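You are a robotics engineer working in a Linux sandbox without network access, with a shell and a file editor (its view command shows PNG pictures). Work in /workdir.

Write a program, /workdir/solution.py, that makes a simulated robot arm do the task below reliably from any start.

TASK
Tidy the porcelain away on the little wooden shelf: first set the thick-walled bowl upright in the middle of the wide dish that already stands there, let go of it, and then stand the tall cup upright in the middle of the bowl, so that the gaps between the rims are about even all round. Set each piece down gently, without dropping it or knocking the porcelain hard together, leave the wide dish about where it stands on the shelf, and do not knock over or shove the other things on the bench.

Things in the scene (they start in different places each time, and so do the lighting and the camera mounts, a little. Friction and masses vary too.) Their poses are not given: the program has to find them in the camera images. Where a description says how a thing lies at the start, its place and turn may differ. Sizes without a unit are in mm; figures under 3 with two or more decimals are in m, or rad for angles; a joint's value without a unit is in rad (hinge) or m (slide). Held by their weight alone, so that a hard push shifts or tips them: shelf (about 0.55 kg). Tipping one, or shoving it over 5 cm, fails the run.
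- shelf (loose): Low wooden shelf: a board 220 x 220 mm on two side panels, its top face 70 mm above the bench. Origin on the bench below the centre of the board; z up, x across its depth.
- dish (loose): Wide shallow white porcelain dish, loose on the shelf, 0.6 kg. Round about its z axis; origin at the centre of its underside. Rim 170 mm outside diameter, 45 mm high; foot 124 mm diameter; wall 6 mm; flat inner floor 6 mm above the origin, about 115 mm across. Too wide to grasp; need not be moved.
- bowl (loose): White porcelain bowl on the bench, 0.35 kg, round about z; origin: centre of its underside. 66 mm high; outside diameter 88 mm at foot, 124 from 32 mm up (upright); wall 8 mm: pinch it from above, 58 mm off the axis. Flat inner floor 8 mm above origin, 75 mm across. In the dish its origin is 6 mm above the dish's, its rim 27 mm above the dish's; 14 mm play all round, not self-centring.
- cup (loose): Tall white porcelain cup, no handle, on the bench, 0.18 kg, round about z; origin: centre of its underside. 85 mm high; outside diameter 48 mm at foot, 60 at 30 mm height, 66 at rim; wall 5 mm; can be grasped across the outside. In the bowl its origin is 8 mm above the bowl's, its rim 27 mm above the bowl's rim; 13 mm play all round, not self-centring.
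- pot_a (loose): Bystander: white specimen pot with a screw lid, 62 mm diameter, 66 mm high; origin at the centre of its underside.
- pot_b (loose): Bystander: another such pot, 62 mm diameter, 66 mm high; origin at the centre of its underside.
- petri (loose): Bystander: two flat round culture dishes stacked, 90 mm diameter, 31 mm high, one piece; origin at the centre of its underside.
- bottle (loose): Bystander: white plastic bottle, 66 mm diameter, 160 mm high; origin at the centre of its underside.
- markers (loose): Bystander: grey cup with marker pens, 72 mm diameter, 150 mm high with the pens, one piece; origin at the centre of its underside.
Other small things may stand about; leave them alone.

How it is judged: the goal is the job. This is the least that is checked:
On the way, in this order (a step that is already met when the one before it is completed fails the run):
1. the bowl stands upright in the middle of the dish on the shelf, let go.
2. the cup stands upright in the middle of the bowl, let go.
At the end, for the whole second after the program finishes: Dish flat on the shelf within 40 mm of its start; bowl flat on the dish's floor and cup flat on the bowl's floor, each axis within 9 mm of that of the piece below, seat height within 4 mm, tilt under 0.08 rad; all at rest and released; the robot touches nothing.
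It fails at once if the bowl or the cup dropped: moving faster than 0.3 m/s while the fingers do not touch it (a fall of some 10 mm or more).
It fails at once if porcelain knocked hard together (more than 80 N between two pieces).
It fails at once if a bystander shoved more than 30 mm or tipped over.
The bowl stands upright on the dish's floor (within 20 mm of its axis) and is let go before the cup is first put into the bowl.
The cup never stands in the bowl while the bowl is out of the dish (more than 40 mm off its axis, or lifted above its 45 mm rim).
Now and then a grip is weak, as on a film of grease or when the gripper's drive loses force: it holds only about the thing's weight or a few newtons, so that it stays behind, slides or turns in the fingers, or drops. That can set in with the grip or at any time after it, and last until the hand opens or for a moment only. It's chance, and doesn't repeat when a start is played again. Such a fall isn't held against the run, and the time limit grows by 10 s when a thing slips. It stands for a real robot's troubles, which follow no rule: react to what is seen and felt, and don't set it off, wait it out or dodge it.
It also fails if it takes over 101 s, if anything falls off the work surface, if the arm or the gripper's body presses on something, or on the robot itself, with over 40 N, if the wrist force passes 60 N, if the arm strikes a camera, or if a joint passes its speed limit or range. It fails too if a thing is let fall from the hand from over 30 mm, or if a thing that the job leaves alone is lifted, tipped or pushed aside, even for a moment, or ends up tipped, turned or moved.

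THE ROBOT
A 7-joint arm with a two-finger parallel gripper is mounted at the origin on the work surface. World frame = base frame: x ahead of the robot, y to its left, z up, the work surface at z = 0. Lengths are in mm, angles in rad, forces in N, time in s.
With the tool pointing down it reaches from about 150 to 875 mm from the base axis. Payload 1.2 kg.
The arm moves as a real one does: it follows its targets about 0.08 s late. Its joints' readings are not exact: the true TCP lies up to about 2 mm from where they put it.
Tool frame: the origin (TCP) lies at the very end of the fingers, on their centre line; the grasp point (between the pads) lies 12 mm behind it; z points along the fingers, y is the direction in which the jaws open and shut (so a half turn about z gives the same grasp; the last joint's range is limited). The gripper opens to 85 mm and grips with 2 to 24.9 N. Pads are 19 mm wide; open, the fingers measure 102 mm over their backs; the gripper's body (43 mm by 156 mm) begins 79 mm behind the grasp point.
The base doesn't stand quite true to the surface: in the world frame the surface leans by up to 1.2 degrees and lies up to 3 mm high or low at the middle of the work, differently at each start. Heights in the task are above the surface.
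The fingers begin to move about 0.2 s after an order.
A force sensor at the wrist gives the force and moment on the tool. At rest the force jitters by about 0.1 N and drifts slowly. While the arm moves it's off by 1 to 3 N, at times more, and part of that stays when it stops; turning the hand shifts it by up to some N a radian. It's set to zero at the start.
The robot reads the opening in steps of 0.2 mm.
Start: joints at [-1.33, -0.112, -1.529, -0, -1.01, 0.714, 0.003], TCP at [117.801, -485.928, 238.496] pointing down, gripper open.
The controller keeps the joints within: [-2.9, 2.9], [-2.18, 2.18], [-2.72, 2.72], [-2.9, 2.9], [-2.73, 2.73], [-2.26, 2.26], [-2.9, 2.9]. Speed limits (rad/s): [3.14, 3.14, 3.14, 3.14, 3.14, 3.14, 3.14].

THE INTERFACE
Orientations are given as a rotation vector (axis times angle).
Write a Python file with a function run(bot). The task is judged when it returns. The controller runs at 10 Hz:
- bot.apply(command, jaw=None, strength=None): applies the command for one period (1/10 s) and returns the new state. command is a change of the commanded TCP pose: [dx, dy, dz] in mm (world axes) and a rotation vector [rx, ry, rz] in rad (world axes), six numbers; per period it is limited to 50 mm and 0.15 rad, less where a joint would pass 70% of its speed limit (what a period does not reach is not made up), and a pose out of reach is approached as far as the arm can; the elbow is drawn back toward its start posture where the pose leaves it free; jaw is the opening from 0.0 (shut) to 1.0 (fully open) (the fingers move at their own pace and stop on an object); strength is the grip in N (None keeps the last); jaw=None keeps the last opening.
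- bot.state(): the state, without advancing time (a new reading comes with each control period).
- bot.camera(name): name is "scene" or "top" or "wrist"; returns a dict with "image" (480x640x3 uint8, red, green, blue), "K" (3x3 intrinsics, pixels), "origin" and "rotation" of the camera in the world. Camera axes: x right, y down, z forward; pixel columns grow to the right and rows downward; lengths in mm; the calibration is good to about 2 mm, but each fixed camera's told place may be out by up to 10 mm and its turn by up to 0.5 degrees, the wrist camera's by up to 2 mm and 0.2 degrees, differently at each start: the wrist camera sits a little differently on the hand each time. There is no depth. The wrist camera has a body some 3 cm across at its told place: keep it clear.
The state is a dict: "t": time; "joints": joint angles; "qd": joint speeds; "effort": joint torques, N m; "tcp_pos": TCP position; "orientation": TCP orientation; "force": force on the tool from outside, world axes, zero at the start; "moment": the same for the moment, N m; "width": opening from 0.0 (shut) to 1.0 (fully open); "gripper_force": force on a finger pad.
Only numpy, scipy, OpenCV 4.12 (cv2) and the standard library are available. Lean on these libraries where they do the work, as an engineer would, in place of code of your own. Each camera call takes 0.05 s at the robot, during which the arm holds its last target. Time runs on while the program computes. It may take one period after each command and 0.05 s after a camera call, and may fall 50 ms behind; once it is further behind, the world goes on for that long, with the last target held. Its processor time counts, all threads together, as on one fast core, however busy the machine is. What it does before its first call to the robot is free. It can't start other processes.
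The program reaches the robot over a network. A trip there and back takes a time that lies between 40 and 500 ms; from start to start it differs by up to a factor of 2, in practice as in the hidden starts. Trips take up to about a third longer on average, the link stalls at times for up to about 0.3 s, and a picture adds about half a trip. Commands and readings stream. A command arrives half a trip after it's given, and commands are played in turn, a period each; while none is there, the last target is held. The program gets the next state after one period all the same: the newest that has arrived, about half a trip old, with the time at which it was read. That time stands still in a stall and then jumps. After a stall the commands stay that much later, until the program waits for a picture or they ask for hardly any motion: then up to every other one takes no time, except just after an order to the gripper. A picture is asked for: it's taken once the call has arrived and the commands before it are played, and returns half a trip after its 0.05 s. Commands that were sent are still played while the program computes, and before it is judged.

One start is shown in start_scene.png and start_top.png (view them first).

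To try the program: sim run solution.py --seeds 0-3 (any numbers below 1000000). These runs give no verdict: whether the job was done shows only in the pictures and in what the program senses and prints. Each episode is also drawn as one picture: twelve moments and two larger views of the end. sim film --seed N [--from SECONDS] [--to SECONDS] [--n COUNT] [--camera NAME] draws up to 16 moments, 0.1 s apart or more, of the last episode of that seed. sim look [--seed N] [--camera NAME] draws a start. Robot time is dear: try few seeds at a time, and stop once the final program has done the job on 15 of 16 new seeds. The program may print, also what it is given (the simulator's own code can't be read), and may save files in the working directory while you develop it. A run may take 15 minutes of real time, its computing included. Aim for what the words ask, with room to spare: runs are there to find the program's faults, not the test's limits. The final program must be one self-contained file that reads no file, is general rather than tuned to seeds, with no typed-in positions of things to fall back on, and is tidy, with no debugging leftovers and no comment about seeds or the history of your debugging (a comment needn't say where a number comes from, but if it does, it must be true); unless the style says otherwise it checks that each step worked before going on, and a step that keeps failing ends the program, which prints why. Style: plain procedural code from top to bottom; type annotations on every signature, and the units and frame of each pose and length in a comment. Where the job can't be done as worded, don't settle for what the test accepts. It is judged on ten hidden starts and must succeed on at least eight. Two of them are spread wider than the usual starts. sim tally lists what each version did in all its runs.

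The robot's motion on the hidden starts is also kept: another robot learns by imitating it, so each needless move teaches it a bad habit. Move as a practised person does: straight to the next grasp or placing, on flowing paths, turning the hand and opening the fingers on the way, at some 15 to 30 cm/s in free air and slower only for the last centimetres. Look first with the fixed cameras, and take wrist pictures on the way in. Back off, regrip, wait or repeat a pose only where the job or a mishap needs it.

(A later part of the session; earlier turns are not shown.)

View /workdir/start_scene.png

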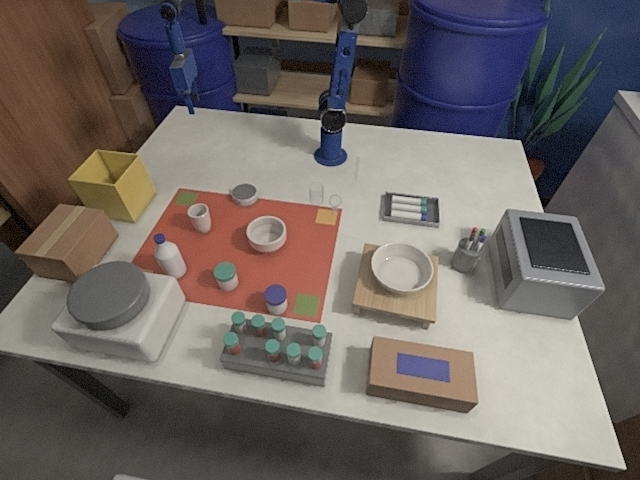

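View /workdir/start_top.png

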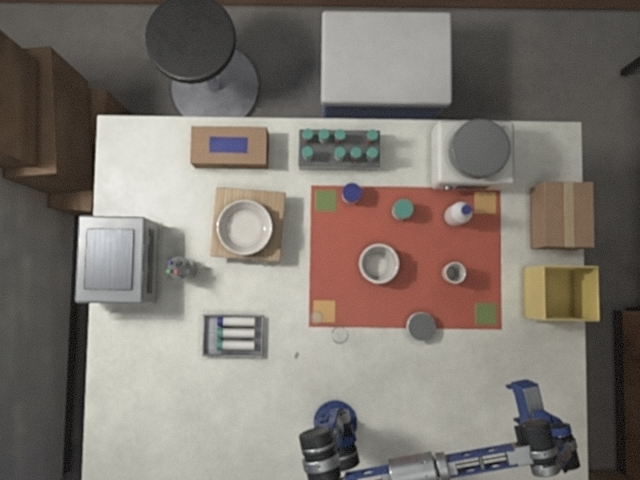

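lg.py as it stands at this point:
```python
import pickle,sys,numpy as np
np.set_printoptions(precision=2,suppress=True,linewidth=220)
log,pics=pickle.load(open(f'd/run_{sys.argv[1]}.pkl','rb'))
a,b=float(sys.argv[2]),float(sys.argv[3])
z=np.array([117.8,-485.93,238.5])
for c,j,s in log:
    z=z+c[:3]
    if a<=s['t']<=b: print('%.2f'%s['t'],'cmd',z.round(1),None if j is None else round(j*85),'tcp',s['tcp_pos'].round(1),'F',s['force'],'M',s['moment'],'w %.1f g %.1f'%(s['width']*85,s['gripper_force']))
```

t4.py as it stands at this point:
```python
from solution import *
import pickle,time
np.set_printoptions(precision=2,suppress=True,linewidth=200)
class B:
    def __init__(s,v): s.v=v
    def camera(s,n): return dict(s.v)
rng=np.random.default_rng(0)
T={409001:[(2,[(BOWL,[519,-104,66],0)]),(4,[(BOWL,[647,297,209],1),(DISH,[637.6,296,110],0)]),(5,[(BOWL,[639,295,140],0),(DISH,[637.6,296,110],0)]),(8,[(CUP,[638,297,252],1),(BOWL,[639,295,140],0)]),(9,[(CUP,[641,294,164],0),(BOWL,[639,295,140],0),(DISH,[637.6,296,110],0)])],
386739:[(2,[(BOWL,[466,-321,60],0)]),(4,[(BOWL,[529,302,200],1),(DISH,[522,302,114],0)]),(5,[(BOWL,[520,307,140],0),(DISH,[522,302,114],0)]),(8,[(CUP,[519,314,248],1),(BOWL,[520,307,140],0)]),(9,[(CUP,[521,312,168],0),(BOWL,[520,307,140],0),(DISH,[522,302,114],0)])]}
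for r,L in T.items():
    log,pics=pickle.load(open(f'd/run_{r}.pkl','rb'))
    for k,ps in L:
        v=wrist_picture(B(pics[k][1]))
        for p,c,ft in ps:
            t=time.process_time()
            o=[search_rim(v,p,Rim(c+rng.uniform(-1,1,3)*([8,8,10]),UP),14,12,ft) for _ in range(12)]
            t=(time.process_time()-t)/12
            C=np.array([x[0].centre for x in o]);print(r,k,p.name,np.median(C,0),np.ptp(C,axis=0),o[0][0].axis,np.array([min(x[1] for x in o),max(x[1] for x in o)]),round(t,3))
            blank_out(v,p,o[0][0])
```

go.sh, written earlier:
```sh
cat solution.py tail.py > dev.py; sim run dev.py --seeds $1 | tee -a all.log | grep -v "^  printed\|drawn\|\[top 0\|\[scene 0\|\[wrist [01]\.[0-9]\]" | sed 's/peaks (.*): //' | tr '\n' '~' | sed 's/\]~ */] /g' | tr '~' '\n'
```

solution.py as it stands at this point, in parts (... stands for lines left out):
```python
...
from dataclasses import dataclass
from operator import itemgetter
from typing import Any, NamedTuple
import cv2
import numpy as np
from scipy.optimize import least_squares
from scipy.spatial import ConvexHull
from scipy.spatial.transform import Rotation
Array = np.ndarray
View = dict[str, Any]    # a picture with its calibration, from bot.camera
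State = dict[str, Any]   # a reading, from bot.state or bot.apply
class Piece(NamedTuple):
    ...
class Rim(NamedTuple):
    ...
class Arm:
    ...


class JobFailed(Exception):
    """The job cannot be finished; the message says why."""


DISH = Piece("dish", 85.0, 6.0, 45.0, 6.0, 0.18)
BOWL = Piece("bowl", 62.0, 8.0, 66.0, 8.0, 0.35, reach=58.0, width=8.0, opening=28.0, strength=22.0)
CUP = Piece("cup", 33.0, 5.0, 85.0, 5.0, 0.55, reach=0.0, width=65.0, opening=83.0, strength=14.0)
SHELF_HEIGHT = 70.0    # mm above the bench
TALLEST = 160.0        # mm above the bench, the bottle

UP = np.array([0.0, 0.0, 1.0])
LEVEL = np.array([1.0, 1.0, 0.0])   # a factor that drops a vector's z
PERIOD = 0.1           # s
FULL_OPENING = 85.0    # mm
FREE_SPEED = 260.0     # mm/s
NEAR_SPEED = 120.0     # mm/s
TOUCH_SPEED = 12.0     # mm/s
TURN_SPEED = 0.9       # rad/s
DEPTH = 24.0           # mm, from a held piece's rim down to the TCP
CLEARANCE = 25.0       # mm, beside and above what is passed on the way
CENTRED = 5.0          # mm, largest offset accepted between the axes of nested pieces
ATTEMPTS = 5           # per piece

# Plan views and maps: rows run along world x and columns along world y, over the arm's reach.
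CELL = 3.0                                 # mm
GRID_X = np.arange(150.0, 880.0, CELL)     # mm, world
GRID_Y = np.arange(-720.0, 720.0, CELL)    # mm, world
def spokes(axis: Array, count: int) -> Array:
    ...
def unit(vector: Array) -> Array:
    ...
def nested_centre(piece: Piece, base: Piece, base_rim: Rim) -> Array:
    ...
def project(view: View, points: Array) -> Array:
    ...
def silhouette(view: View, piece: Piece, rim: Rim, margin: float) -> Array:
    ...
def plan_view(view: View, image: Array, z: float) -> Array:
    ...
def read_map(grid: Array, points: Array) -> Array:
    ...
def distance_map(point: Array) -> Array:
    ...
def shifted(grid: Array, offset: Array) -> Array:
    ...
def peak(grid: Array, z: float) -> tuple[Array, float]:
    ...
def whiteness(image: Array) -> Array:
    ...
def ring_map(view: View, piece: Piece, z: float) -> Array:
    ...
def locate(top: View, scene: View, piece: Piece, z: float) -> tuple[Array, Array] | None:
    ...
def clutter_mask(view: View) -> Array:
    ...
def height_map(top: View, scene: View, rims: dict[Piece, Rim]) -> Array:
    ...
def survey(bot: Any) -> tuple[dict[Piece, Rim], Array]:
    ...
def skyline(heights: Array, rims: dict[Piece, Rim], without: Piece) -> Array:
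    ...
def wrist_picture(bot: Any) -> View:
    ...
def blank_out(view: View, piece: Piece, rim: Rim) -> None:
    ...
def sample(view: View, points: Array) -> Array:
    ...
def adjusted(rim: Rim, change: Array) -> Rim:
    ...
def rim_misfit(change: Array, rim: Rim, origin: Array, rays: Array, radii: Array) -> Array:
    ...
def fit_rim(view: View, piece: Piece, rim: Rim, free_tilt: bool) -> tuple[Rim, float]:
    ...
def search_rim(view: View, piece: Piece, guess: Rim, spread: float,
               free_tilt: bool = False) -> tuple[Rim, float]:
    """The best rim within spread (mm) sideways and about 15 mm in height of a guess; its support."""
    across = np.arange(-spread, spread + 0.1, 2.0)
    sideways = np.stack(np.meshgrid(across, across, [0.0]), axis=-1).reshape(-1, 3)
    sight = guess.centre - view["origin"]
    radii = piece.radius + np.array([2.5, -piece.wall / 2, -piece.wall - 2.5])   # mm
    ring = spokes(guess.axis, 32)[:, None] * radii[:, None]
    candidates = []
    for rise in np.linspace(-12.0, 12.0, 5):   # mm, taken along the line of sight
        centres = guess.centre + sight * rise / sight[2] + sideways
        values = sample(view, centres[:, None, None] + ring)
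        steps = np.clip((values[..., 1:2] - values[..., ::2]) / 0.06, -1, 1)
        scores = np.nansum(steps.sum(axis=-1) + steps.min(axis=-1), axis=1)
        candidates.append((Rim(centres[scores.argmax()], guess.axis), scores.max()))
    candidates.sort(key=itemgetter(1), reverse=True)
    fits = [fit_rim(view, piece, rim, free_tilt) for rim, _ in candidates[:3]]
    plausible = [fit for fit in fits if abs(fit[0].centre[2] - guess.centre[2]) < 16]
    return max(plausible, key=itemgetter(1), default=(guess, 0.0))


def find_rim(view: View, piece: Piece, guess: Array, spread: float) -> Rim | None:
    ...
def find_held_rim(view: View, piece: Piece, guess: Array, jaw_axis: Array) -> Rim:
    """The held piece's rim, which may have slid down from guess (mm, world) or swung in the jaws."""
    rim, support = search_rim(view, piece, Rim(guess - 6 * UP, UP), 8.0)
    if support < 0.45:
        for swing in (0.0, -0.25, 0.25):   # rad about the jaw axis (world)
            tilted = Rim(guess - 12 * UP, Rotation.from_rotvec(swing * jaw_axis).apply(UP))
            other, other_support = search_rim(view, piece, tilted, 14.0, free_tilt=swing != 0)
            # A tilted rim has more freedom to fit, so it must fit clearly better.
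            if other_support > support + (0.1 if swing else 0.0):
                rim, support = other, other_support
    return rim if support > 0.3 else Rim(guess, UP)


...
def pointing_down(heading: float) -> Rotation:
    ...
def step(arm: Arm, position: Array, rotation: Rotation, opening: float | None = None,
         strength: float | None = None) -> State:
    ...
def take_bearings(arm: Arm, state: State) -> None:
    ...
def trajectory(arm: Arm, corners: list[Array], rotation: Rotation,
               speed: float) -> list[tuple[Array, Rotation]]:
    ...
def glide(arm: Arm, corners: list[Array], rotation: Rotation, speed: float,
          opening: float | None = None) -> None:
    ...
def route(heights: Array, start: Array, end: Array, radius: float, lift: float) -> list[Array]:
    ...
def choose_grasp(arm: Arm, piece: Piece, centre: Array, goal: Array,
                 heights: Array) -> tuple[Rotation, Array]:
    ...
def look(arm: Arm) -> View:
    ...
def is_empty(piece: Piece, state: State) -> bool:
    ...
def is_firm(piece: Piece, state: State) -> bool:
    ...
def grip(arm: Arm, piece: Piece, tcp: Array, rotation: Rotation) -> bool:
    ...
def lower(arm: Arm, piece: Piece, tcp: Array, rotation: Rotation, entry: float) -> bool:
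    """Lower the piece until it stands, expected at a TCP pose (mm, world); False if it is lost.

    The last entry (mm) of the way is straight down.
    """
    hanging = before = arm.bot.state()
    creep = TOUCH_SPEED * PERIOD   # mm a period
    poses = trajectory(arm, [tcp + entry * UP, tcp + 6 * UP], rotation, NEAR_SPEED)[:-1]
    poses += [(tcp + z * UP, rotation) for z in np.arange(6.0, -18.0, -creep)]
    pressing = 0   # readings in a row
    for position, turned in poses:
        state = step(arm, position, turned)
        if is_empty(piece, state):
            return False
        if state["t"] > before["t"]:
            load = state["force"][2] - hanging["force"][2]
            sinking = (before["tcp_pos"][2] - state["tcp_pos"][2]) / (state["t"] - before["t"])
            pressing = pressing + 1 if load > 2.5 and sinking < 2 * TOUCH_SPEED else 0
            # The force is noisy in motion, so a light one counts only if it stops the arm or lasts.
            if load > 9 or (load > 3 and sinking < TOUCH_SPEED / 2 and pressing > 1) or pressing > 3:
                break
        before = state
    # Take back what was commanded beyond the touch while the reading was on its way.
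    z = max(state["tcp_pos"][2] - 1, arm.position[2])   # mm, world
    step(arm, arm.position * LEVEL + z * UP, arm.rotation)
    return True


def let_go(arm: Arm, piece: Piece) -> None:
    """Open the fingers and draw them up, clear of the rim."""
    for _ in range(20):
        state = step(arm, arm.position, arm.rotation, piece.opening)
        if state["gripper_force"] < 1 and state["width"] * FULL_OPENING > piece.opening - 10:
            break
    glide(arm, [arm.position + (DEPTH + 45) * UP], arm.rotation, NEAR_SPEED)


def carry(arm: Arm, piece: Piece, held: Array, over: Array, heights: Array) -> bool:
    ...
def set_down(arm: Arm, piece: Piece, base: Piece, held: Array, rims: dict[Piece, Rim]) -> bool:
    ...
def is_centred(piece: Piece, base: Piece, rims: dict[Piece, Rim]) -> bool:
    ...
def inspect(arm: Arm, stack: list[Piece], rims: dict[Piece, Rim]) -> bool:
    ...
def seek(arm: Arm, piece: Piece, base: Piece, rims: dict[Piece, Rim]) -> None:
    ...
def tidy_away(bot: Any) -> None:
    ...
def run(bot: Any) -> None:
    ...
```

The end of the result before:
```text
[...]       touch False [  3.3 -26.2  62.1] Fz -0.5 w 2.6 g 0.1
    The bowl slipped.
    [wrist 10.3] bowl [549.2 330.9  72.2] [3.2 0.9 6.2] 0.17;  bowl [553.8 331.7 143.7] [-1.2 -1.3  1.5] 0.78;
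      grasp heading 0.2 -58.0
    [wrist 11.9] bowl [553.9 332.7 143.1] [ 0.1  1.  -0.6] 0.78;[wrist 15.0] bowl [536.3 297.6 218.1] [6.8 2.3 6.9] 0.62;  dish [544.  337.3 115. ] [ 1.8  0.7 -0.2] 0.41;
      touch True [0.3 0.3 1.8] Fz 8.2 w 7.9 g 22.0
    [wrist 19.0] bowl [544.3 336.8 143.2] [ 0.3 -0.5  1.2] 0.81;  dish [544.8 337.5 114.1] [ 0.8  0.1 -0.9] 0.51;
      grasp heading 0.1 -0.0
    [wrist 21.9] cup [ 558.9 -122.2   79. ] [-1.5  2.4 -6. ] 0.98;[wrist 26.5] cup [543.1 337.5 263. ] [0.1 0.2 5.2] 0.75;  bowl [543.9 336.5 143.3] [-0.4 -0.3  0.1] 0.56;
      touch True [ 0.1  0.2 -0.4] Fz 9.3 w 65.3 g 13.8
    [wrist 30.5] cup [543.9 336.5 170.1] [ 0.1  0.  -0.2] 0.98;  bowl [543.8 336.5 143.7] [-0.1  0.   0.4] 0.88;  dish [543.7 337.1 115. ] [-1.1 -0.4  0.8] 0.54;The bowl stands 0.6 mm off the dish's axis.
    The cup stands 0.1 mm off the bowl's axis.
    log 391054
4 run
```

```bash
cd /workdir; python3 - <<'E'
import pickle,cv2,numpy as np
ims=[]
for r,ts in ((386739,(12.8,28.8)),(401997,(34.7,35.7)),(391054,(8.7,10.3))):
    log,pics=pickle.load(open(f'd/run_{r}.pkl','rb'))
    ims+=[v['image'] for n,v,s,k in pics if any(abs(s['t']-t)<.1 for t in ts)]
cv2.imwrite('pics/z.png',np.vstack([np.hstack(ims[0::2]),np.hstack(ims[1::2])])[...,::-1])
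E
python3 lg.py 368976 9 14 | cut -c1-150
```

View /workdir/pics/z.png

```text
9.07 cmd [529.5 214.7 188.9] None tcp [530.  206.7 192. ] F [ 0.23  0.57 -4.38] M [ 0.23 -0.08  0.  ] w 9.9 g 21.3
9.17 cmd [529.6 223.  184.7] None tcp [530.6 205.5 191.9] F [ 0.24 -0.69 -3.96] M [ 0.14 -0.1   0.  ] w 9.9 g 21.3
9.27 cmd [529.8 232.6 179.8] None tcp [530.5 207.1 191.2] F [-0.59 -0.61 -3.99] M [ 0.12 -0.08  0.02] w 9.9 g 21.2
9.37 cmd [529.9 241.5 174.6] None tcp [530.5 212.8 188.6] F [-0.81 -0.42 -3.98] M [ 0.13 -0.08  0.02] w 9.9 g 21.2
9.47 cmd [530.  248.1 167.9] None tcp [530.5 222.  184.4] F [-0.05 -0.99 -3.26] M [ 0.18 -0.1   0.01] w 9.9 g 21.3
9.57 cmd [530.1 251.3 159.1] None tcp [530.1 232.4 179.2] F [ 0.45 -1.3  -2.94] M [ 0.22 -0.09 -0.  ] w 9.9 g 21.3
9.66 cmd [530.1 252.  148.8] None tcp [529.9 241.6 174.2] F [-0.47 -0.11 -3.86] M [ 0.23 -0.08 -0.  ] w 9.9 g 21.3
9.76 cmd [530.1 252.  138. ] None tcp [529.8 250.9 169.1] F [-0.22  0.19 -3.19] M [ 0.22 -0.05  0.01] w 9.9 g 21.3
9.86 cmd [530.1 252.  128.8] None tcp [531.5 256.1 162.4] F [ 0.52  0.24 -3.45] M [ 0.28 -0.13  0.01] w 9.9 g 21.3
9.96 cmd [530.1 252.  123.4] None tcp [530.5 255.1 151.1] F [-0.11 -0.61 -4.78] M [ 0.24 -0.04  0.  ] w 9.9 g 21.3
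10.06 cmd [530.1 252.  121.9] None tcp [530.1 254.  139.2] F [-0.06  1.16 -4.99] M [ 0.24 -0.09 -0.  ] w 9.9 g 21.3
10.15 cmd [530.1 252.  120.7] None tcp [530.  252.8 130.1] F [-0.31  0.07 -5.1 ] M [ 0.24 -0.1  -0.01] w 9.9 g 21.3
10.25 cmd [530.1 252.  119.5] None tcp [530.3 251.2 123.9] F [ 0.26 -0.73 -4.95] M [ 0.23 -0.08  0.01] w 9.9 g 21.3
10.35 cmd [530.1 252.  118.3] None tcp [531.2 249.5 121.9] F [-0.47 -0.48 -4.58] M [ 0.21 -0.08  0.02] w 9.9 g 21.3
10.47 cmd [530.1 252.  117.1] None tcp [531.6 250.2 121. ] F [-0.59  0.11 -4.43] M [ 0.24 -0.1   0.01] w 9.9 g 21.3
10.55 cmd [530.1 252.  115.9] None tcp [531.2 250.2 120. ] F [-0.41  0.3  -4.02] M [ 0.21 -0.08 -0.01] w 9.9 g 21.3
10.66 cmd [530.1 252.  114.7] None tcp [531.1 250.3 118.6] F [-0.27 -0.06 -4.63] M [ 0.2  -0.09  0.02] w 9.9 g 21.3
10.77 cmd [530.1 252.  113.5] None tcp [530.7 251.  117.1] F [-0.11 -0.14 -4.74] M [ 0.21 -0.09 -0.  ] w 9.9 g 21.3
10.85 cmd [530.1 252.  112.3] None tcp [530.5 251.5 116.1] F [ 0.24  0.27 -4.17] M [ 0.2  -0.1   0.02] w 9.9 g 21.2
10.97 cmd [530.1 252.  111.1] None tcp [530.6 251.9 115.2] F [-0.02  0.12 -2.59] M [ 0.1  -0.07 -0.01] w 9.9 g 21.1
11.03 cmd [530.1 252.  109.9] None tcp [530.6 252.1 114.8] F [-0.23 -0.19 -1.03] M [ 0.   -0.03  0.02] w 9.9 g 21.1
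11.08 cmd [530.1 252.  108.7] None tcp [530.6 252.1 114.8] F [-0.13 -0.19  0.35] M [-0.03  0.01  0.  ] w 9.9 g 21.1
11.26 cmd [530.1 252.  113.9] None tcp [530.7 252.3 114.7] F [-1.2  -0.58  6.45] M [-0.11  0.19  0.01] w 9.9 g 21.1
11.33 cmd [530.1 252.  113.9] 28 tcp [530.8 252.4 114.6] F [-1.68 -0.67  8.05] M [-0.15  0.26 -0.  ] w 9.9 g 21.1
11.47 cmd [530.1 252.  113.9] 28 tcp [531.1 252.6 114.5] F [-1.95 -0.72  9.13] M [-0.21  0.28 -0.  ] w 9.9 g 21.1
11.56 cmd [530.1 252.  113.9] 28 tcp [531.  252.3 114.6] F [-0.73 -0.77  7.04] M [-0.13  0.06 -0.  ] w 9.9 g 21.1
11.65 cmd [530.1 252.  113.9] 28 tcp [531.  252.3 114.6] F [-0.4  -0.79  6.98] M [-0.13 -0.   -0.01] w 9.9 g 21.1
11.77 cmd [530.1 252.  113.9] 28 tcp [530.4 252.5 113.2] F [-0.4  -0.33 -1.32] M [-0.01  0.01  0.  ] w 15.1 g 0.0
11.85 cmd [530.1 252.  113.9] 28 tcp [530.  251.4 113.5] F [ 0.45 -0.68  0.69] M [-0.04 -0.05  0.01] w 24.3 g 1.0
11.95 cmd [530.1 252.  113.9] 28 tcp [529.7 249.9 113.5] F [ 0.07 -0.57  2.18] M [-0.15  0.04 -0.  ] w 27.6 g 1.5
12.05 cmd [530.1 252.  113.9] 28 tcp [529.7 249.7 113.4] F [-0.52 -1.04  2.71] M [-0.12  0.09  0.01] w 28.0 g 1.7
12.16 cmd [530.1 252.  113.9] 28 tcp [529.7 249.7 113.5] F [-0.37 -1.1   2.62] M [-0.14  0.07  0.01] w 28.0 g 1.7
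12.25 cmd [530.1 252.  113.9] 28 tcp [529.7 249.7 113.5] F [-0.3  -1.08  2.74] M [-0.15  0.06  0.02] w 28.0 g 1.7
12.36 cmd [530.1 252.  113.9] 28 tcp [529.7 249.7 113.5] F [-0.18 -0.95  2.74] M [-0.13  0.06  0.01] w 28.0 g 1.7
12.43 cmd [530.1 252.  113.9] 28 tcp [529.7 249.7 113.5] F [-0.31 -1.18  2.7 ] M [-0.14  0.06 -0.  ] w 28.0 g 1.7
12.57 cmd [530.1 252.  113.9] 28 tcp [529.6 249.8 113.4] F [-0.18 -2.4   3.26] M [-0.4   0.01 -0.  ] w 28.0 g 2.0
12.67 cmd [530.1 252.  113.9] 28 tcp [529.4 249.9 113.4] F [-0.34 -3.06  3.74] M [-0.53  0.01 -0.02] w 28.0 g 2.3
12.77 cmd [530.1 252.  113.9] 28 tcp [529.4 250.  113.4] F [-0.38 -3.95  3.86] M [-0.62  0.04 -0.02] w 28.0 g 2.4
12.87 cmd [530.1 252.  113.9] 28 tcp [529.3 250.6 113.3] F [-0.75 -3.27  3.54] M [-0.55  0.07  0.  ] w 28.0 g 2.3
12.97 cmd [530.1 252.  113.9] 28 tcp [529.4 250.8 113.4] F [-0.11 -3.37  2.86] M [-0.56  0.04 -0.  ] w 28.0 g 2.0
13.06 cmd [530.1 252.  113.9] 28 tcp [529.4 250.9 113.4] F [-0.39 -3.62  2.52] M [-0.6   0.03  0.02] w 28.0 g 1.9
13.17 cmd [530.1 252.  113.9] 28 tcp [529.3 251.2 113.4] F [-0.57 -3.06  2.23] M [-0.52  0.06  0.01] w 28.0 g 1.7
13.24 cmd [530.1 252.  113.9] 28 tcp [529.3 251.4 113.4] F [-0.63 -2.96  1.98] M [-0.48  0.07  0.  ] w 28.0 g 1.5
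13.33 cmd [530.1 252.  115.5] None tcp [529.3 251.4 113.4] F [-0.69 -2.94  1.84] M [-0.48  0.05  0.01] w 28.0 g 1.4
13.44 cmd [530.1 252.  121.2] None tcp [529.3 251.4 113.4] F [-0.41 -2.85  1.49] M [-0.49  0.06  0.01] w 28.0 g 1.3
13.56 cmd [530.1 252.  131.1] None tcp [529.3 251.5 113.5] F [-0.94 -2.87  0.55] M [-0.44  0.09  0.02] w 28.0 g 1.1
13.64 cmd [530.1 252.  142.6] None tcp [530.3 255.1 114.1] F [ 0.68 -1.08 -0.68] M [-0.03 -0.03  0.02] w 28.0 g 0.0
13.73 cmd [530.1 252.  154.1] None tcp [529.7 257.  116.9] F [-0.31 -1.14 -0.83] M [-0.03 -0.01 -0.  ] w 28.0 g 0.0
13.85 cmd [530.1 252.  165.6] None tcp [528.3 257.4 125.7] F [-0.64 -0.87 -1.3 ] M [ 0.03 -0.   -0.  ] w 28.0 g 0.0
13.94 cmd [530.1 252.  175.5] None tcp [529.2 256.  137. ] F [-0.89  0.13 -0.5 ] M [ 0.02 -0.02  0.01] w 28.0 g 0.0
```

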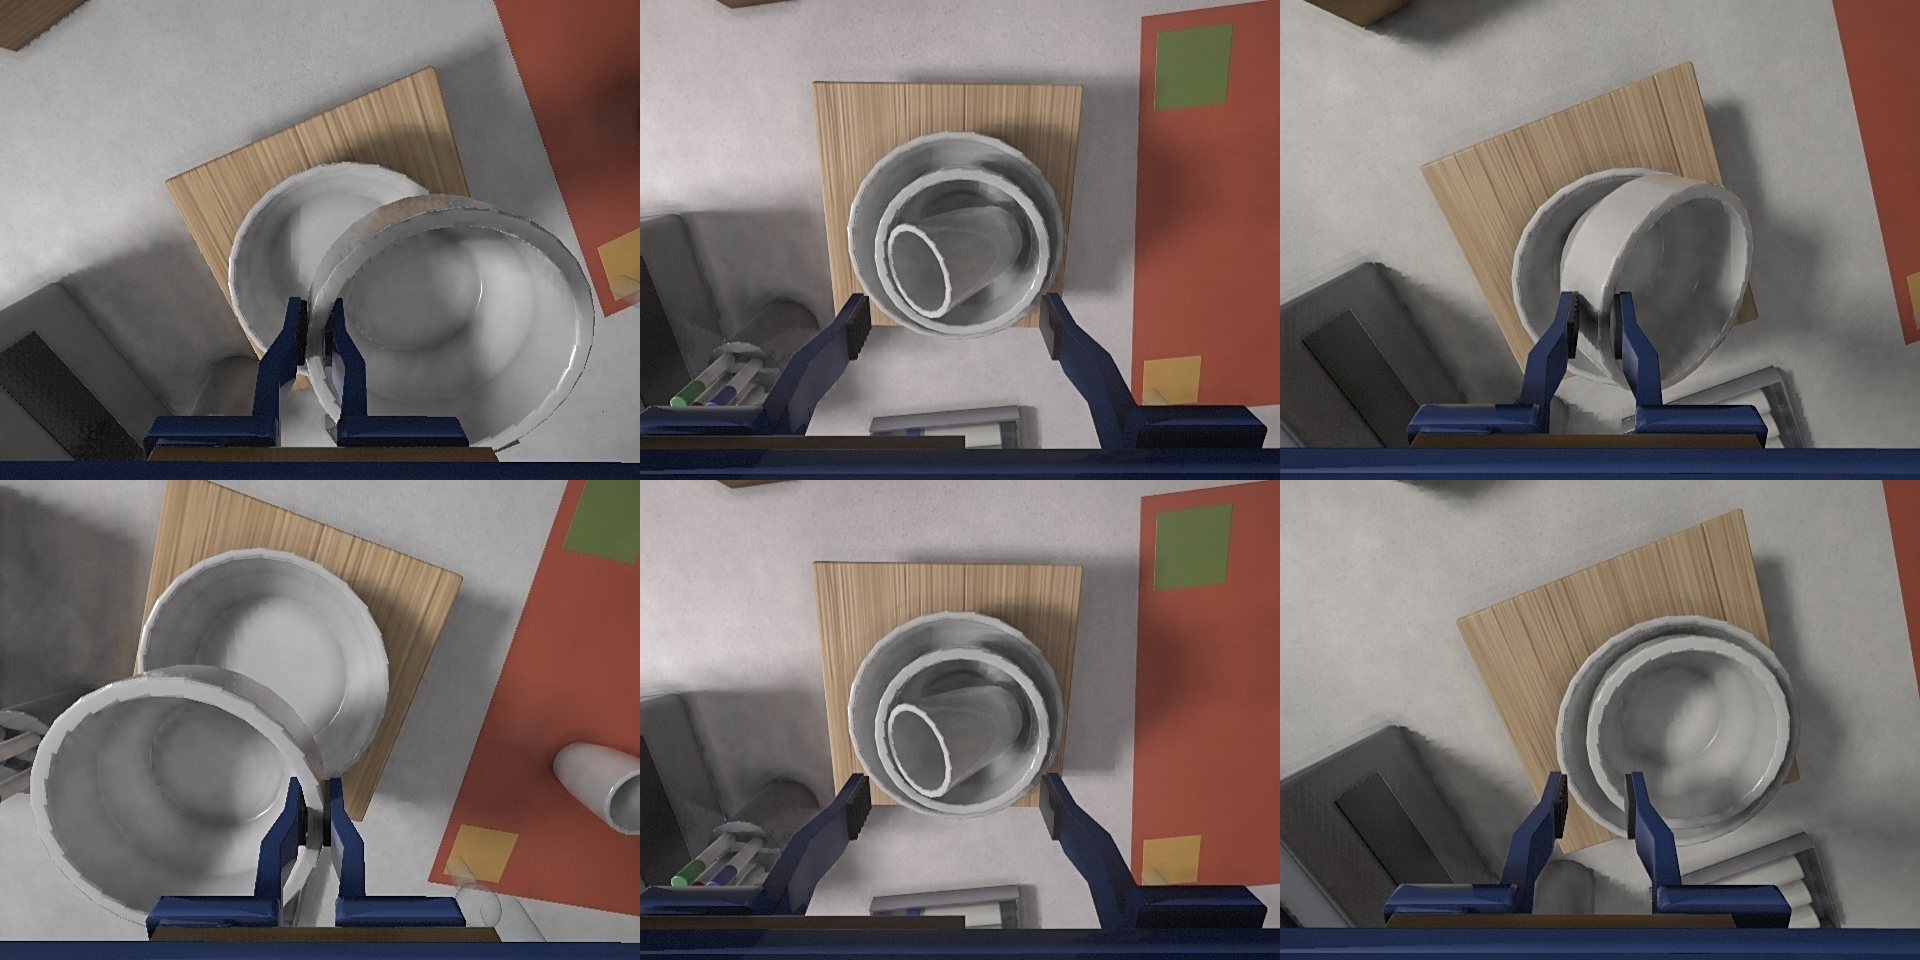

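```bash
cd /workdir; cat > t6.py <<'E'
import solution as S
from solution import *
import pickle,glob
np.set_printoptions(precision=1,suppress=True,linewidth=200)
class B:
    def __init__(s,v): s.v=v
    def camera(s,n): return dict(s.v)
for f in sorted(glob.glob('d/run_*')):
    log,pics=pickle.load(open(f,'rb'))
    if pics[2][2]['t']>2: continue
    cam=Rotation.from_rotvec(pics[2][1]['rotation']).inv().apply(pics[2][1]['origin']-pics[2][2]['tcp_pos'])
    o=f[6:12]
    for n,v,s,k in pics[3:]:
        if n!='wrist' or s['gripper_force']<8: continue
        p=BOWL if s['width']<.3 else CUP
        v=wrist_picture(B(v));R=Rotation.from_rotvec(s['orientation'])
        tcp=v['origin']-Rotation.from_rotvec(v['rotation']).apply(cam)
        best=None
        for side in (-1,1):
            g=tcp+R.apply([0,side*p.reach,-24]);a,sa=search_rim(v,p,Rim(g-6*UP,UP),8)
            if best is None or sa>best[1]: best=(R.inv().apply(a.centre-g),sa)
        o+=f' | {p.name} {best[0]} {best[1]:.2f}'
    print(o)
E
python3 t6.py; python3 - <<'E'
s=open('solution.py').read()
s=s.replace('''        steps = np.clip((values[..., 1:2] - values[..., ::2]) / 0.06, -1, 1)
        scores''','''        steps = np.clip((values[..., 1:2] - values[..., ::2]) / 0.06, -1, 1)
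        steps = np.maximum(steps, -0.5 * steps)   # a rim in the hand's shadow is a dark ring
        scores''').replace('''rim, _ in candidates[:3]]''','''rim, _ in candidates]''')
open('solution.py','w').write(s)
E
echo; python3 t6.py; python3 t4.py 2>&1 | head -0; sed -i 's/,14,12,ft)/,16,0)/' t4.py; python3 t4.py
```

```text
356952 | bowl [-1.1  0.6  2.1] 0.56 | cup [-1.   1.7 -0.6] 0.61
368976 | bowl [ 0.1 -0.5  2.9] 0.55 | cup [ 0.1  1.3 -0.5] 0.62
370744 | bowl [4.3 0.3 2.2] 0.55 | cup [-0.   0.4  0.1] 0.56 | cup [ 0.3  0.7 -0.5] 0.58
373689 | bowl [2.8 1.  2.7] 0.58 | cup [0.7 0.8 0.6] 0.79
386739 | bowl [4.6 0.5 1.9] 0.42 | bowl [0.9 0.2 1.7] 0.47 | cup [-0.2  0.6 -0.4] 0.70
391054 | bowl [-6.9  0.9 -1. ] 0.62 | cup [-0.1  0.2  0.9] 0.75
401997 | bowl [-1.   1.9  1.5] 0.54 | cup [-0.6  0.8 -0.2] 0.68
418285 | bowl [-0.  -0.2  4.9] 0.64 | cup [ 0.1 -0.1 -1.7] 0.88
425156 | bowl [3.2 2.7 1.9] 0.42 | cup [-0.2  1.5 -0.8] 0.62
436272 | bowl [-0.4  0.6  1.5] 0.61 | cup [ 0.3 -0.3  0.4] 0.82
442096 | bowl [-1.1  0.2  2. ] 0.43 | cup [ 0.1  0.1 -1.3] 0.61
442844 | bowl [-4.8  3.3  1.1] 0.60 | cup [-0.4  2.5 -0.7] 0.60

356952 | bowl [-1.1  0.7  2.1] 0.56 | cup [-1.   1.7 -0.6] 0.61
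368976 | bowl [ 0.1 -0.5  2.9] 0.55 | cup [ 0.1  1.3 -0.5] 0.62
370744 | bowl [4.3 0.3 2.2] 0.55 | cup [ 4.   0.6 10.2] 0.44 | cup [ 0.3  0.7 -0.5] 0.60
373689 | bowl [2.8 1.1 2.6] 0.58 | cup [0.7 0.8 0.6] 0.79
386739 | bowl [4.7 1.  1.5] 0.46 | bowl [0.9 0.3 1.8] 0.47 | cup [-0.2  0.6 -0.4] 0.71
391054 | bowl [-6.9  0.9 -1. ] 0.62 | cup [-0.1  0.2  0.9] 0.75
401997 | bowl [-1.   1.9  1.5] 0.54 | cup [-0.6  0.8 -0.2] 0.68
418285 | bowl [-0.  -0.2  4.9] 0.64 | cup [ 0.  -0.1 -1.7] 0.89
425156 | bowl [3.2 2.7 1.9] 0.42 | cup [-0.1  1.5 -0.8] 0.63
436272 | bowl [-0.4  0.6  1.5] 0.61 | cup [ 0.3 -0.3  0.4] 0.82
442096 | bowl [-1.1  0.2  2. ] 0.43 | cup [ 0.1  0.1 -1.3] 0.61
442844 | bowl [-4.8  3.3  1.1] 0.60 | cup [-0.4  2.6 -0.8] 0.62
409001 2 bowl [ 519.11 -104.6    66.81] [0.04 0.03 0.08] [0. 0. 1.] [0.88 0.9 ] 0.032
409001 4 bowl [647.1  298.9  209.86] [0.12 0.42 0.35] [0. 0. 1.] [0.5  0.53] 0.033
409001 4 dish [637.73 295.81 108.59] [1.09 0.31 3.03] [0. 0. 1.] [0.24 0.26] 0.033
409001 5 bowl [639.28 294.66 139.74] [0.2  0.1  0.27] [0. 0. 1.] [0.71 0.75] 0.033
409001 5 dish [637.55 295.83 109.45] [0.05 0.1  0.39] [0. 0. 1.] [0.45 0.48] 0.033
409001 8 cup [637.99 297.25 252.78] [0.04 0.05 0.08] [0. 0. 1.] [0.75 0.78] 0.032
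409001 8 bowl [639.03 294.26 138.16] [0.07 0.04 0.22] [0. 0. 1.] [0.53 0.55] 0.033
409001 9 cup [641.62 294.29 164.21] [0.05 0.03 0.12] [0. 0. 1.] [0.98 0.99] 0.031
409001 9 bowl [638.84 294.16 139.52] [0.06 0.03 0.11] [0. 0. 1.] [0.8  0.83] 0.033
409001 9 dish [637.28 296.02 109.56] [0.06 0.05 0.13] [0. 0. 1.] [0.55 0.58] 0.032
386739 2 bowl [ 461.5  -319.14   60.76] [10.42  9.85 20.9 ] [0. 0. 1.] [0.13 0.24] 0.036
386739 4 bowl [509.93 393.25 189.89] [15.94 31.27 16.97] [0. 0. 1.] [0. 0.] 0.015
386739 4 dish [503.23 336.61 102.5 ] [12.97 16.67 14.81] [0. 0. 1.] [0. 0.] 0.015
386739 5 bowl [532.52 308.33 149.95] [29.12 29.18 36.82] [0. 0. 1.] [0.11 0.21] 0.031
386739 5 dish [521.6  303.44 109.13] [ 9.64 12.12 23.64] [0. 0. 1.] [0.12 0.2 ] 0.033
386739 8 cup [531.52 318.51 242.4 ] [33.57 37.17 33.38] [0. 0. 1.] [0.17 0.23] 0.033
386739 8 bowl [512.24 306.63 140.68] [37.29 28.19 27.61] [0. 0. 1.] [0.2  0.33] 0.032
386739 9 cup [520.89 311.53 175.94] [34.31 20.97 16.16] [0. 0. 1.] [0.21 0.36] 0.032
386739 9 bowl [512.31 304.91 142.04] [ 2.35  4.82 11.19] [0. 0. 1.] [0.31 0.42] 0.032
386739 9 dish [521.4  303.15 114.31] [0.04 0.06 0.18] [0. 0. 1.] [0.45 0.47] 0.031
```

```bash
cd /workdir; python3 - <<'E'
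s=open('solution.py').read()
s=s.replace('''        steps = np.maximum(steps, -0.5 * steps)   # a rim in the hand's shadow is a dark ring
''','').replace('''        candidates.append((Rim(centres[scores.argmax()], guess.axis), scores.max()))
    candidates.sort(key=itemgetter(1), reverse=True)
    fits = [fit_rim(view, piece, rim, free_tilt) for rim, _ in candidates]
''','''        fits.append(fit_rim(view, piece, Rim(centres[scores.argmax()], guess.axis), free_tilt))
''').replace('    candidates = []\n','    fits = []\n')
s=s.replace('''    rim, support = search_rim(view, piece, Rim(guess - 6 * UP, UP), 8.0)
    if support < 0.45:''','''    along_pads = np.cross(jaw_axis, UP)
    fits = [fit_rim(view, piece, Rim(guess + offset * along_pads - sag * UP, UP), False)
            for offset in (-4.0, 0.0, 4.0) for sag in (0.0, 4.0)]   # mm
    rim, support = max(fits, key=itemgetter(1))
    if support < 0.5:''').replace('Rim(guess - 12 * UP, Rot','Rim(guess - 10 * UP, Rot').replace('return rim if support > 0.3 else Rim(guess, UP)','return rim if support > 0.35 else Rim(guess, UP)')
s=s.replace('DEPTH = 24.0 ','DEPTH = 22.0 ').replace('opening=28.0','opening=26.0').replace('8.0, 0.35, reach','8.0, 0.40, reach')
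s=s.replace('max(state["tcp_pos"][2] - 1, arm.position[2])','max(state["tcp_pos"][2], arm.position[2])')
s=s.replace('''if state["gripper_force"] < 1 and state["width"] * FULL_OPENING > piece.opening - 10:''','''if state["width"] * FULL_OPENING > piece.opening - 8:''')
open('solution.py','w').write(s)
t=open('tail.py').read()
t+='''
_fh=find_held_rim
def find_held_rim(v,p,g,j):
    r=_fh(v,p,g,j);print(' HELD',(r.centre-g).round(1),r.axis,end=';');return r
'''
open('tail.py','w').write(t)
E
sed -i 's/a,sa=search_rim(v,p,Rim(g-6\*UP,UP),8)/a=find_held_rim(v,p,g,R.apply([0,1,0]));sa=fit_rim(v,p,a,False)[1]/' t6.py; python3 t6.py; echo 'FAULTS={}' > faults.py; sh go.sh 100-107 | cut -c1-260
```

```text
356952 | bowl [-1.1  0.6  2.1] 0.56 | cup [-1.   1.7 -0.7] 0.60
368976 | bowl [ 0.1 -0.5  2.8] 0.55 | cup [ 0.1  1.2 -0.5] 0.58
370744 | bowl [4.3 0.2 2.3] 0.54 | cup [-0.   0.4  0.2] 0.58 | cup [ 0.3  0.6 -0.5] 0.56
373689 | bowl [2.8 1.1 2.6] 0.57 | cup [0.7 0.8 0.6] 0.79
386739 | bowl [4.7 1.  1.5] 0.46 | bowl [0.9 0.3 1.8] 0.45 | cup [-0.2  0.6 -0.4] 0.68
391054 | bowl [-6.8  0.9 -0.9] 0.62 | cup [-0.1  0.2  0.8] 0.74
401997 | bowl [-1.1  1.9  1.5] 0.53 | cup [-0.6  0.7 -0.2] 0.73
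418285 | bowl [ 0.  -0.2  4.9] 0.64 | cup [ 0.  -0.2 -1.7] 0.88
425156 | bowl [1.4 2.4 1.3] 0.45 | cup [-0.1  1.5 -0.8] 0.62
436272 | bowl [-0.4  0.6  1.6] 0.62 | cup [ 0.3 -0.3  0.4] 0.82
442096 | bowl [-1.2  0.2  1.9] 0.40 | cup [ 0.1  0.2 -1.5] 0.55
442844 | bowl [-4.8  3.3  1.1] 0.57 | cup [-0.4  2.5 -0.8] 0.57
seed 100: ran (25.66 s, 0.62 s of it while the program computed)
  {'wrist_N': 10.03, 'joint_speed': 0.54}
    
      grasp heading -0.5 -58.0
    [wrist 3.4] bowl [ 494.  -428.8   66.5] [ 8.  15.2  0.5] 0.84;[wrist 9.2] HELD [ 2.   0.  -3.2] [0. 0. 1.];  dish [510.1 256.2 111.8] [-1.9  1.  -3.2] 0.30;
      touch True [ 1.5  1.6 -0.7] Fz 7.0 w 9.4 g 22.3
    [wrist 13.3] bowl [511.6 258.  142.3] [1.4 1.8 3.5] 0.63;  dish [510.5 255.9 112.3] [ 0.4 -0.3  0.5] 0.48;
      grasp heading -0.4 -0.0
    [wrist 16.0] cup [ 546.7 -133.1   82.3] [-1.3  1.7 -2.7] 0.95;[wrist 20.3] HELD [ 0.   0.9 -0. ] [0. 0. 1.];  bowl [511.2 257.1 139.5] [-0.3 -0.8 -2.8] 0.51;
      touch True [ 0.2  0.  -0.3] Fz 7.9 w 66.1 g 13.9
    [wrist 24.2] cup [511.1 256.9 166.1] [-0.1 -0.2 -0.4] 0.90;  bowl [511.1 257.3 140.7] [-0.1  0.2  1.2] 0.73;  dish [510.1 256.2 112.1] [-0.5  0.3 -0.1] 0.66;The bowl stands 1.5 mm off the dish's axis.
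    The cup stands 0.4 mm off the bowl's axis.
    log 427780
seed 101: ran (25.71 s, 0.62 s of it while the program computed)
  {'wrist_N': 11.74, 'joint_speed': 0.27}
    
      grasp heading -0.6 -58.0
    [wrist 3.1] bowl [ 409.4 -444.8   64.9] [-1.6 -0.8 -1.1] 0.72;[wrist 8.8] HELD [-2.2  2.3 -2.2] [0. 0. 1.];  dish [536.9 196.  109. ] [-1.5  1.8 -6. ] 0.29;
      touch True [ 0.4  0.6 -0.3] Fz 5.3 w 9.2 g 22.7
    [wrist 13.3] bowl [537.  196.4 137.7] [0.  0.4 1.7] 0.69;  dish [537.6 195.3 109.5] [ 0.6 -0.7  0.4] 0.46;
      grasp heading -0.8 -0.0
    [wrist 15.8] cup [ 657.5 -159.1   83.8] [-1.   3.7 -1.2] 0.95;[wrist 20.2] HELD [ 1.1 -0.1  1.3] [0. 0. 1.];  bowl [533.5 203.9 139.6] [-3.4  7.5  1.9] 0.25;
      touch True [-0.2  0.2 -0.4] Fz 9.5 w 65.7 g 13.8
    [wrist 24.2] cup [536.  196.4 162.9] [-0.9  0.  -1.7] 0.90;  bowl [536.6 197.  138.6] [-0.4  0.6  1. ] 0.68;  dish [537.6 196.4 108.9] [ 0.   1.1 -0.6] 0.59;The bowl stands 1.2 mm off the dish's axis.
    The cup stands 0.8 mm off the bowl's axis.
    log 358270
seed 102: ran (25.93 s, 0.61 s of it while the program computed)
  {'wrist_N': 10.54, 'joint_speed': 0.8}
    
      grasp heading -0.3 -58.0
    [wrist 4.0] bowl [ 518.6 -135.7   60. ] [-9.4 -9.7 -6. ] 0.83;[wrist 8.2] HELD [ 6.3 -0.1 -1.1] [0. 0. 1.];  dish [516.  239.  110.7] [ 0.4 -0.3 -4.3] 0.30;
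      touch True [0.4 0.3 1.2] Fz 6.1 w 7.9 g 22.0
    [wrist 12.2] bowl [516.1 238.8 139.6] [ 0.1 -0.2  1.8] 0.72;  dish [516.6 239.  110.4] [ 0.6  0.  -0.4] 0.45;
      grasp heading -0.3 -0.0
    [wrist 15.5] cup [ 481.3 -323.5   74.4] [ -1.3  -1.8 -10.6] 0.99;[wrist 20.6] HELD [1.2 1.  1.1] [0. 0. 1.];  bowl [515.3 238.6 138.8] [-0.8 -0.2 -0.8] 0.52;
      touch True [0.3 0.2 0.2] Fz 8.0 w 65.7 g 13.8
    [wrist 24.4] cup [514.9 238.5 165.1] [-0.4 -0.2 -0.7] 0.91;  bowl [515.4 238.7 139.2] [0.1 0.1 0.4] 0.83;  dish [516.1 239.1 110.6] [-0.5  0.1  0.2] 0.60;The bowl stands 0.8 mm off the dish's axis.
    The cup stands 0.6 mm off the bowl's axis.
    log 390282
seed 103: ran (27.12 s, 0.66 s of it while the program computed)
  {'wrist_N': 11.68, 'joint_speed': 0.19}
    
      grasp heading -0.1 -58.0
    [wrist 4.6] bowl [640.7 -90.8  63.4] [ -1.3 -24.8  -2.6] 0.85;[wrist 8.7] HELD [-1.  -0.1 -2. ] [0. 0. 1.];  dish [613.6 166.6 109.2] [-3.1  2.4 -5.8] 0.28;
      touch True [ 0.6 -1.6  0.7] Fz 6.6 w 9.9 g 21.2
    [wrist 12.7] bowl [613.6 165.  138.9] [-0.  -1.7  2.7] 0.68;  dish [614.3 165.9 110.9] [ 0.7 -0.8  1.7] 0.40;
      grasp heading -0.6 -0.0
    [wrist 16.1] cup [ 465.8 -385.9   78. ] [-0.8 -1.1 -7. ] 0.94;[wrist 21.6] HELD [ 0.4 -0.3  0.7] [0. 0. 1.];  bowl [612.6 165.1 138. ] [-1.   0.2 -0.9] 0.43;
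      touch True [-0.1  0.7 -0.1] Fz 9.0 w 66.1 g 13.8
    [wrist 25.6] cup [611.7 166.1 164. ] [-0.9  1.  -1.1] 0.90;  bowl [612.7 165.1 138.5] [ 0.2 -0.   0.4] 0.72;  dish [613.5 167.2 110. ] [-0.7  1.3 -0.9] 0.50;The bowl stands 2.2 mm off the dish's axis.
    The cup stands 1.5 mm off the bowl's axis.
    log 382947
seed 104: ran (27.54 s, 0.66 s of it while the program computed)
  {'wrist_N': 10.66, 'joint_speed': 0.19}
    
      grasp heading -0.7 -58.0
    [wrist 3.8] bowl [ 497.  -342.9   62.2] [11.  -9.9 -3.8] 0.86;[wrist 9.4] HELD [ 1.5  2.  -0.8] [0. 0. 1.];  dish [648.7 295.3 112.1] [ 1.8  5.2 -2.9] 0.34;
      touch True [0.4 0.3 2.8] Fz 3.3 w 7.9 g 22.0
    [wrist 13.5] bowl [647.8 295.9 141.8] [-0.9  0.6  2.8] 0.64;  dish [649.3 294.7 112.9] [ 0.6 -0.6  0.8] 0.56;
      grasp heading -0.4 -0.0
    [wrist 16.6] cup [ 515.9 -193.8   80.2] [ 0.9  5.1 -4.8] 0.99;[wrist 21.8] HELD [1.  1.  0.5] [0. 0. 1.];  bowl [647.5 295.6 140.8] [-0.4 -0.3 -1. ] 0.53;
      touch True [0.9 0.3 0.1] Fz 7.5 w 65.7 g 13.8
    [wrist 26.0] cup [648.5 295.9 167.5] [ 1.   0.3 -0.3] 0.93;  bowl [647.5 295.9 141.5] [-0.   0.2  0.7] 0.77;  dish [648.7 295.3 112.7] [-0.7  0.6 -0.2] 0.62;The bowl stands 1.3 mm off the dish's axis.
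    The cup stands 1.0 mm off the bowl's axis.
    log 429881
seed 105: ran (28.08 s, 0.81 s of it while the program computed)
  {'wrist_N': 7.96, 'joint_speed': 0.21}
    
      grasp heading -0.4 -58.0
    [wrist 3.8] bowl [ 478.4 -230.7   70.5] [-10.6 -20.7   4.5] 0.85;[wrist 8.8] bowl [524.1 323.3 221.8] [ 6.  -4.7 14.8] 0.28;  bowl [503.1 332.4 203.8] [-15.    4.4  -3.2] 0.30 [-0.11  0.13  0.99];  bowl [516.3 320.9 205.5] [-1.8 -7.2 -1.5] 0.43 [ 0.06 -0.0
      touch True [ 1.1  1.5 -0. ] Fz 3.1 w 9.6 g 22.1
    [wrist 13.3] bowl [518.4 370.3 144.2] [0.6 1.  2.9] 0.72;  dish [518.4 369.1 114.4] [ 0.7 -0.1  0.1] 0.52;
      grasp heading -0.4 -0.0
    [wrist 17.3] cup [ 484.8 -377.3   88.1] [ 0.4 -2.6  3.1] 0.96;[wrist 22.9] HELD [ 0.3 -1.   0.6] [0. 0. 1.];  bowl [517.4 370.2 142.6] [-0.9 -0.1 -1.6] 0.50;
      touch True [0.1 0.4 1.6] Fz 5.4 w 66.4 g 13.9
    [wrist 26.6] cup [517.1 370.6 170.5] [-0.3  0.4  0.9] 0.92;  bowl [517.4 370.2 143.4] [-0.   0.   0.8] 0.79;  dish [517.8 369.5 114.4] [-0.6  0.4  0. ] 0.59;The bowl stands 0.8 mm off the dish's axis.
    The cup stands 0.5 mm off the bowl's axis.
    log 404910
seed 106: ran (28.12 s, 0.63 s of it while the program computed)
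  {'wrist_N': 13.77, 'joint_speed': 0.4}
    
      grasp heading 0.1 -58.0
    [wrist 4.6] bowl [ 597.8 -293.    61.3] [ 0.8  4.  -4.7] 0.85;[wrist 10.0] HELD [-4.6  0.  -1. ] [0. 0. 1.];  dish [556.6 228.5 114.6] [-5.2 -0.5 -0.4] 0.38;
      touch True [ 0.3  0.6 -0.1] Fz 8.0 w 8.3 g 24.6
    [wrist 14.4] bowl [556.5 229.1 142.6] [-0.1  0.6  1. ] 0.79;  dish [557.1 228.1 114.5] [ 0.5 -0.4 -0. ] 0.59;
      grasp heading 0.1 -0.0
    [wrist 17.4] cup [ 463.9 -172.    79.1] [-2.   1.1 -5.9] 0.98;[wrist 22.2] HELD [ 0.1  0.6 -0.2] [0. 0. 1.];  bowl [556.1 229.3 143. ] [-0.4  0.2  0.4] 0.58;
      touch True [-0.   0.3 -1.6] Fz 9.4 w 66.1 g 13.8
    [wrist 26.6] cup [556.1 229.4 168.4] [-0.1  0.1 -1.6] 0.93;  bowl [556.1 229.3 143.3] [-0.  -0.1  0.3] 0.86;  dish [556.6 228.7 114. ] [-0.4  0.6 -0.5] 0.57;The bowl stands 0.8 mm off the dish's axis.
    The cup stands 0.1 mm off the bowl's axis.
    log 363825
seed 107: ran (25.43 s, 0.8 s of it while the program computed)
  {'wrist_N': 12.37, 'joint_speed': 0.45}
    
      grasp heading -0.6 -58.0
    [wrist 3.4] bowl [ 438.9 -432.1   68. ] [ 0.9 11.9  2. ] 0.79;[wrist 8.6] bowl [554.5 107.9 215. ] [ 4.6 -2.2  8.1] 0.41;  bowl [554.4 105.2 203. ] [ 4.6 -4.9 -4. ] 0.28 [-0.17  0.14  0.97];  bowl [553.2 106.7 209.9] [ 3.4 -3.4  2.9] 0.37 [0.01 0.05 1.  ];
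      touch True [ 1.6  2.2 -4.2] Fz 6.2 w 8.5 g 24.4
    [wrist 13.2] bowl [559.5 152.9 139.3] [ 2.2  1.7 -2.3] 0.61;  dish [558.  151.6 110.3] [ 0.7  0.4 -4.3] 0.48;
      grasp heading -0.4 -0.0
    [wrist 15.6] cup [ 484.6 -164.8   82.9] [-2.3  3.3 -2.1] 0.97;[wrist 19.8] HELD [ 1.4 -0.1 -0.6] [0. 0. 1.];  bowl [559.4 152.9 138.1] [-0.1  0.  -1.1] 0.47;
      touch True [ 1.1 -0.2  0.1] Fz 9.7 w 64.4 g 13.7
    [wrist 23.9] cup [560.7 153.  164.6] [ 1.3  0.1 -0.5] 0.90;  bowl [559.3 152.9 138.8] [-0.1 -0.   0.6] 0.71;  dish [557.7 152.4 110.1] [-0.3  0.8 -0.1] 0.65;The bowl stands 1.7 mm off the dish's axis.
    The cup stands 1.3 mm off the bowl's axis.
    log 394201
8 run
```

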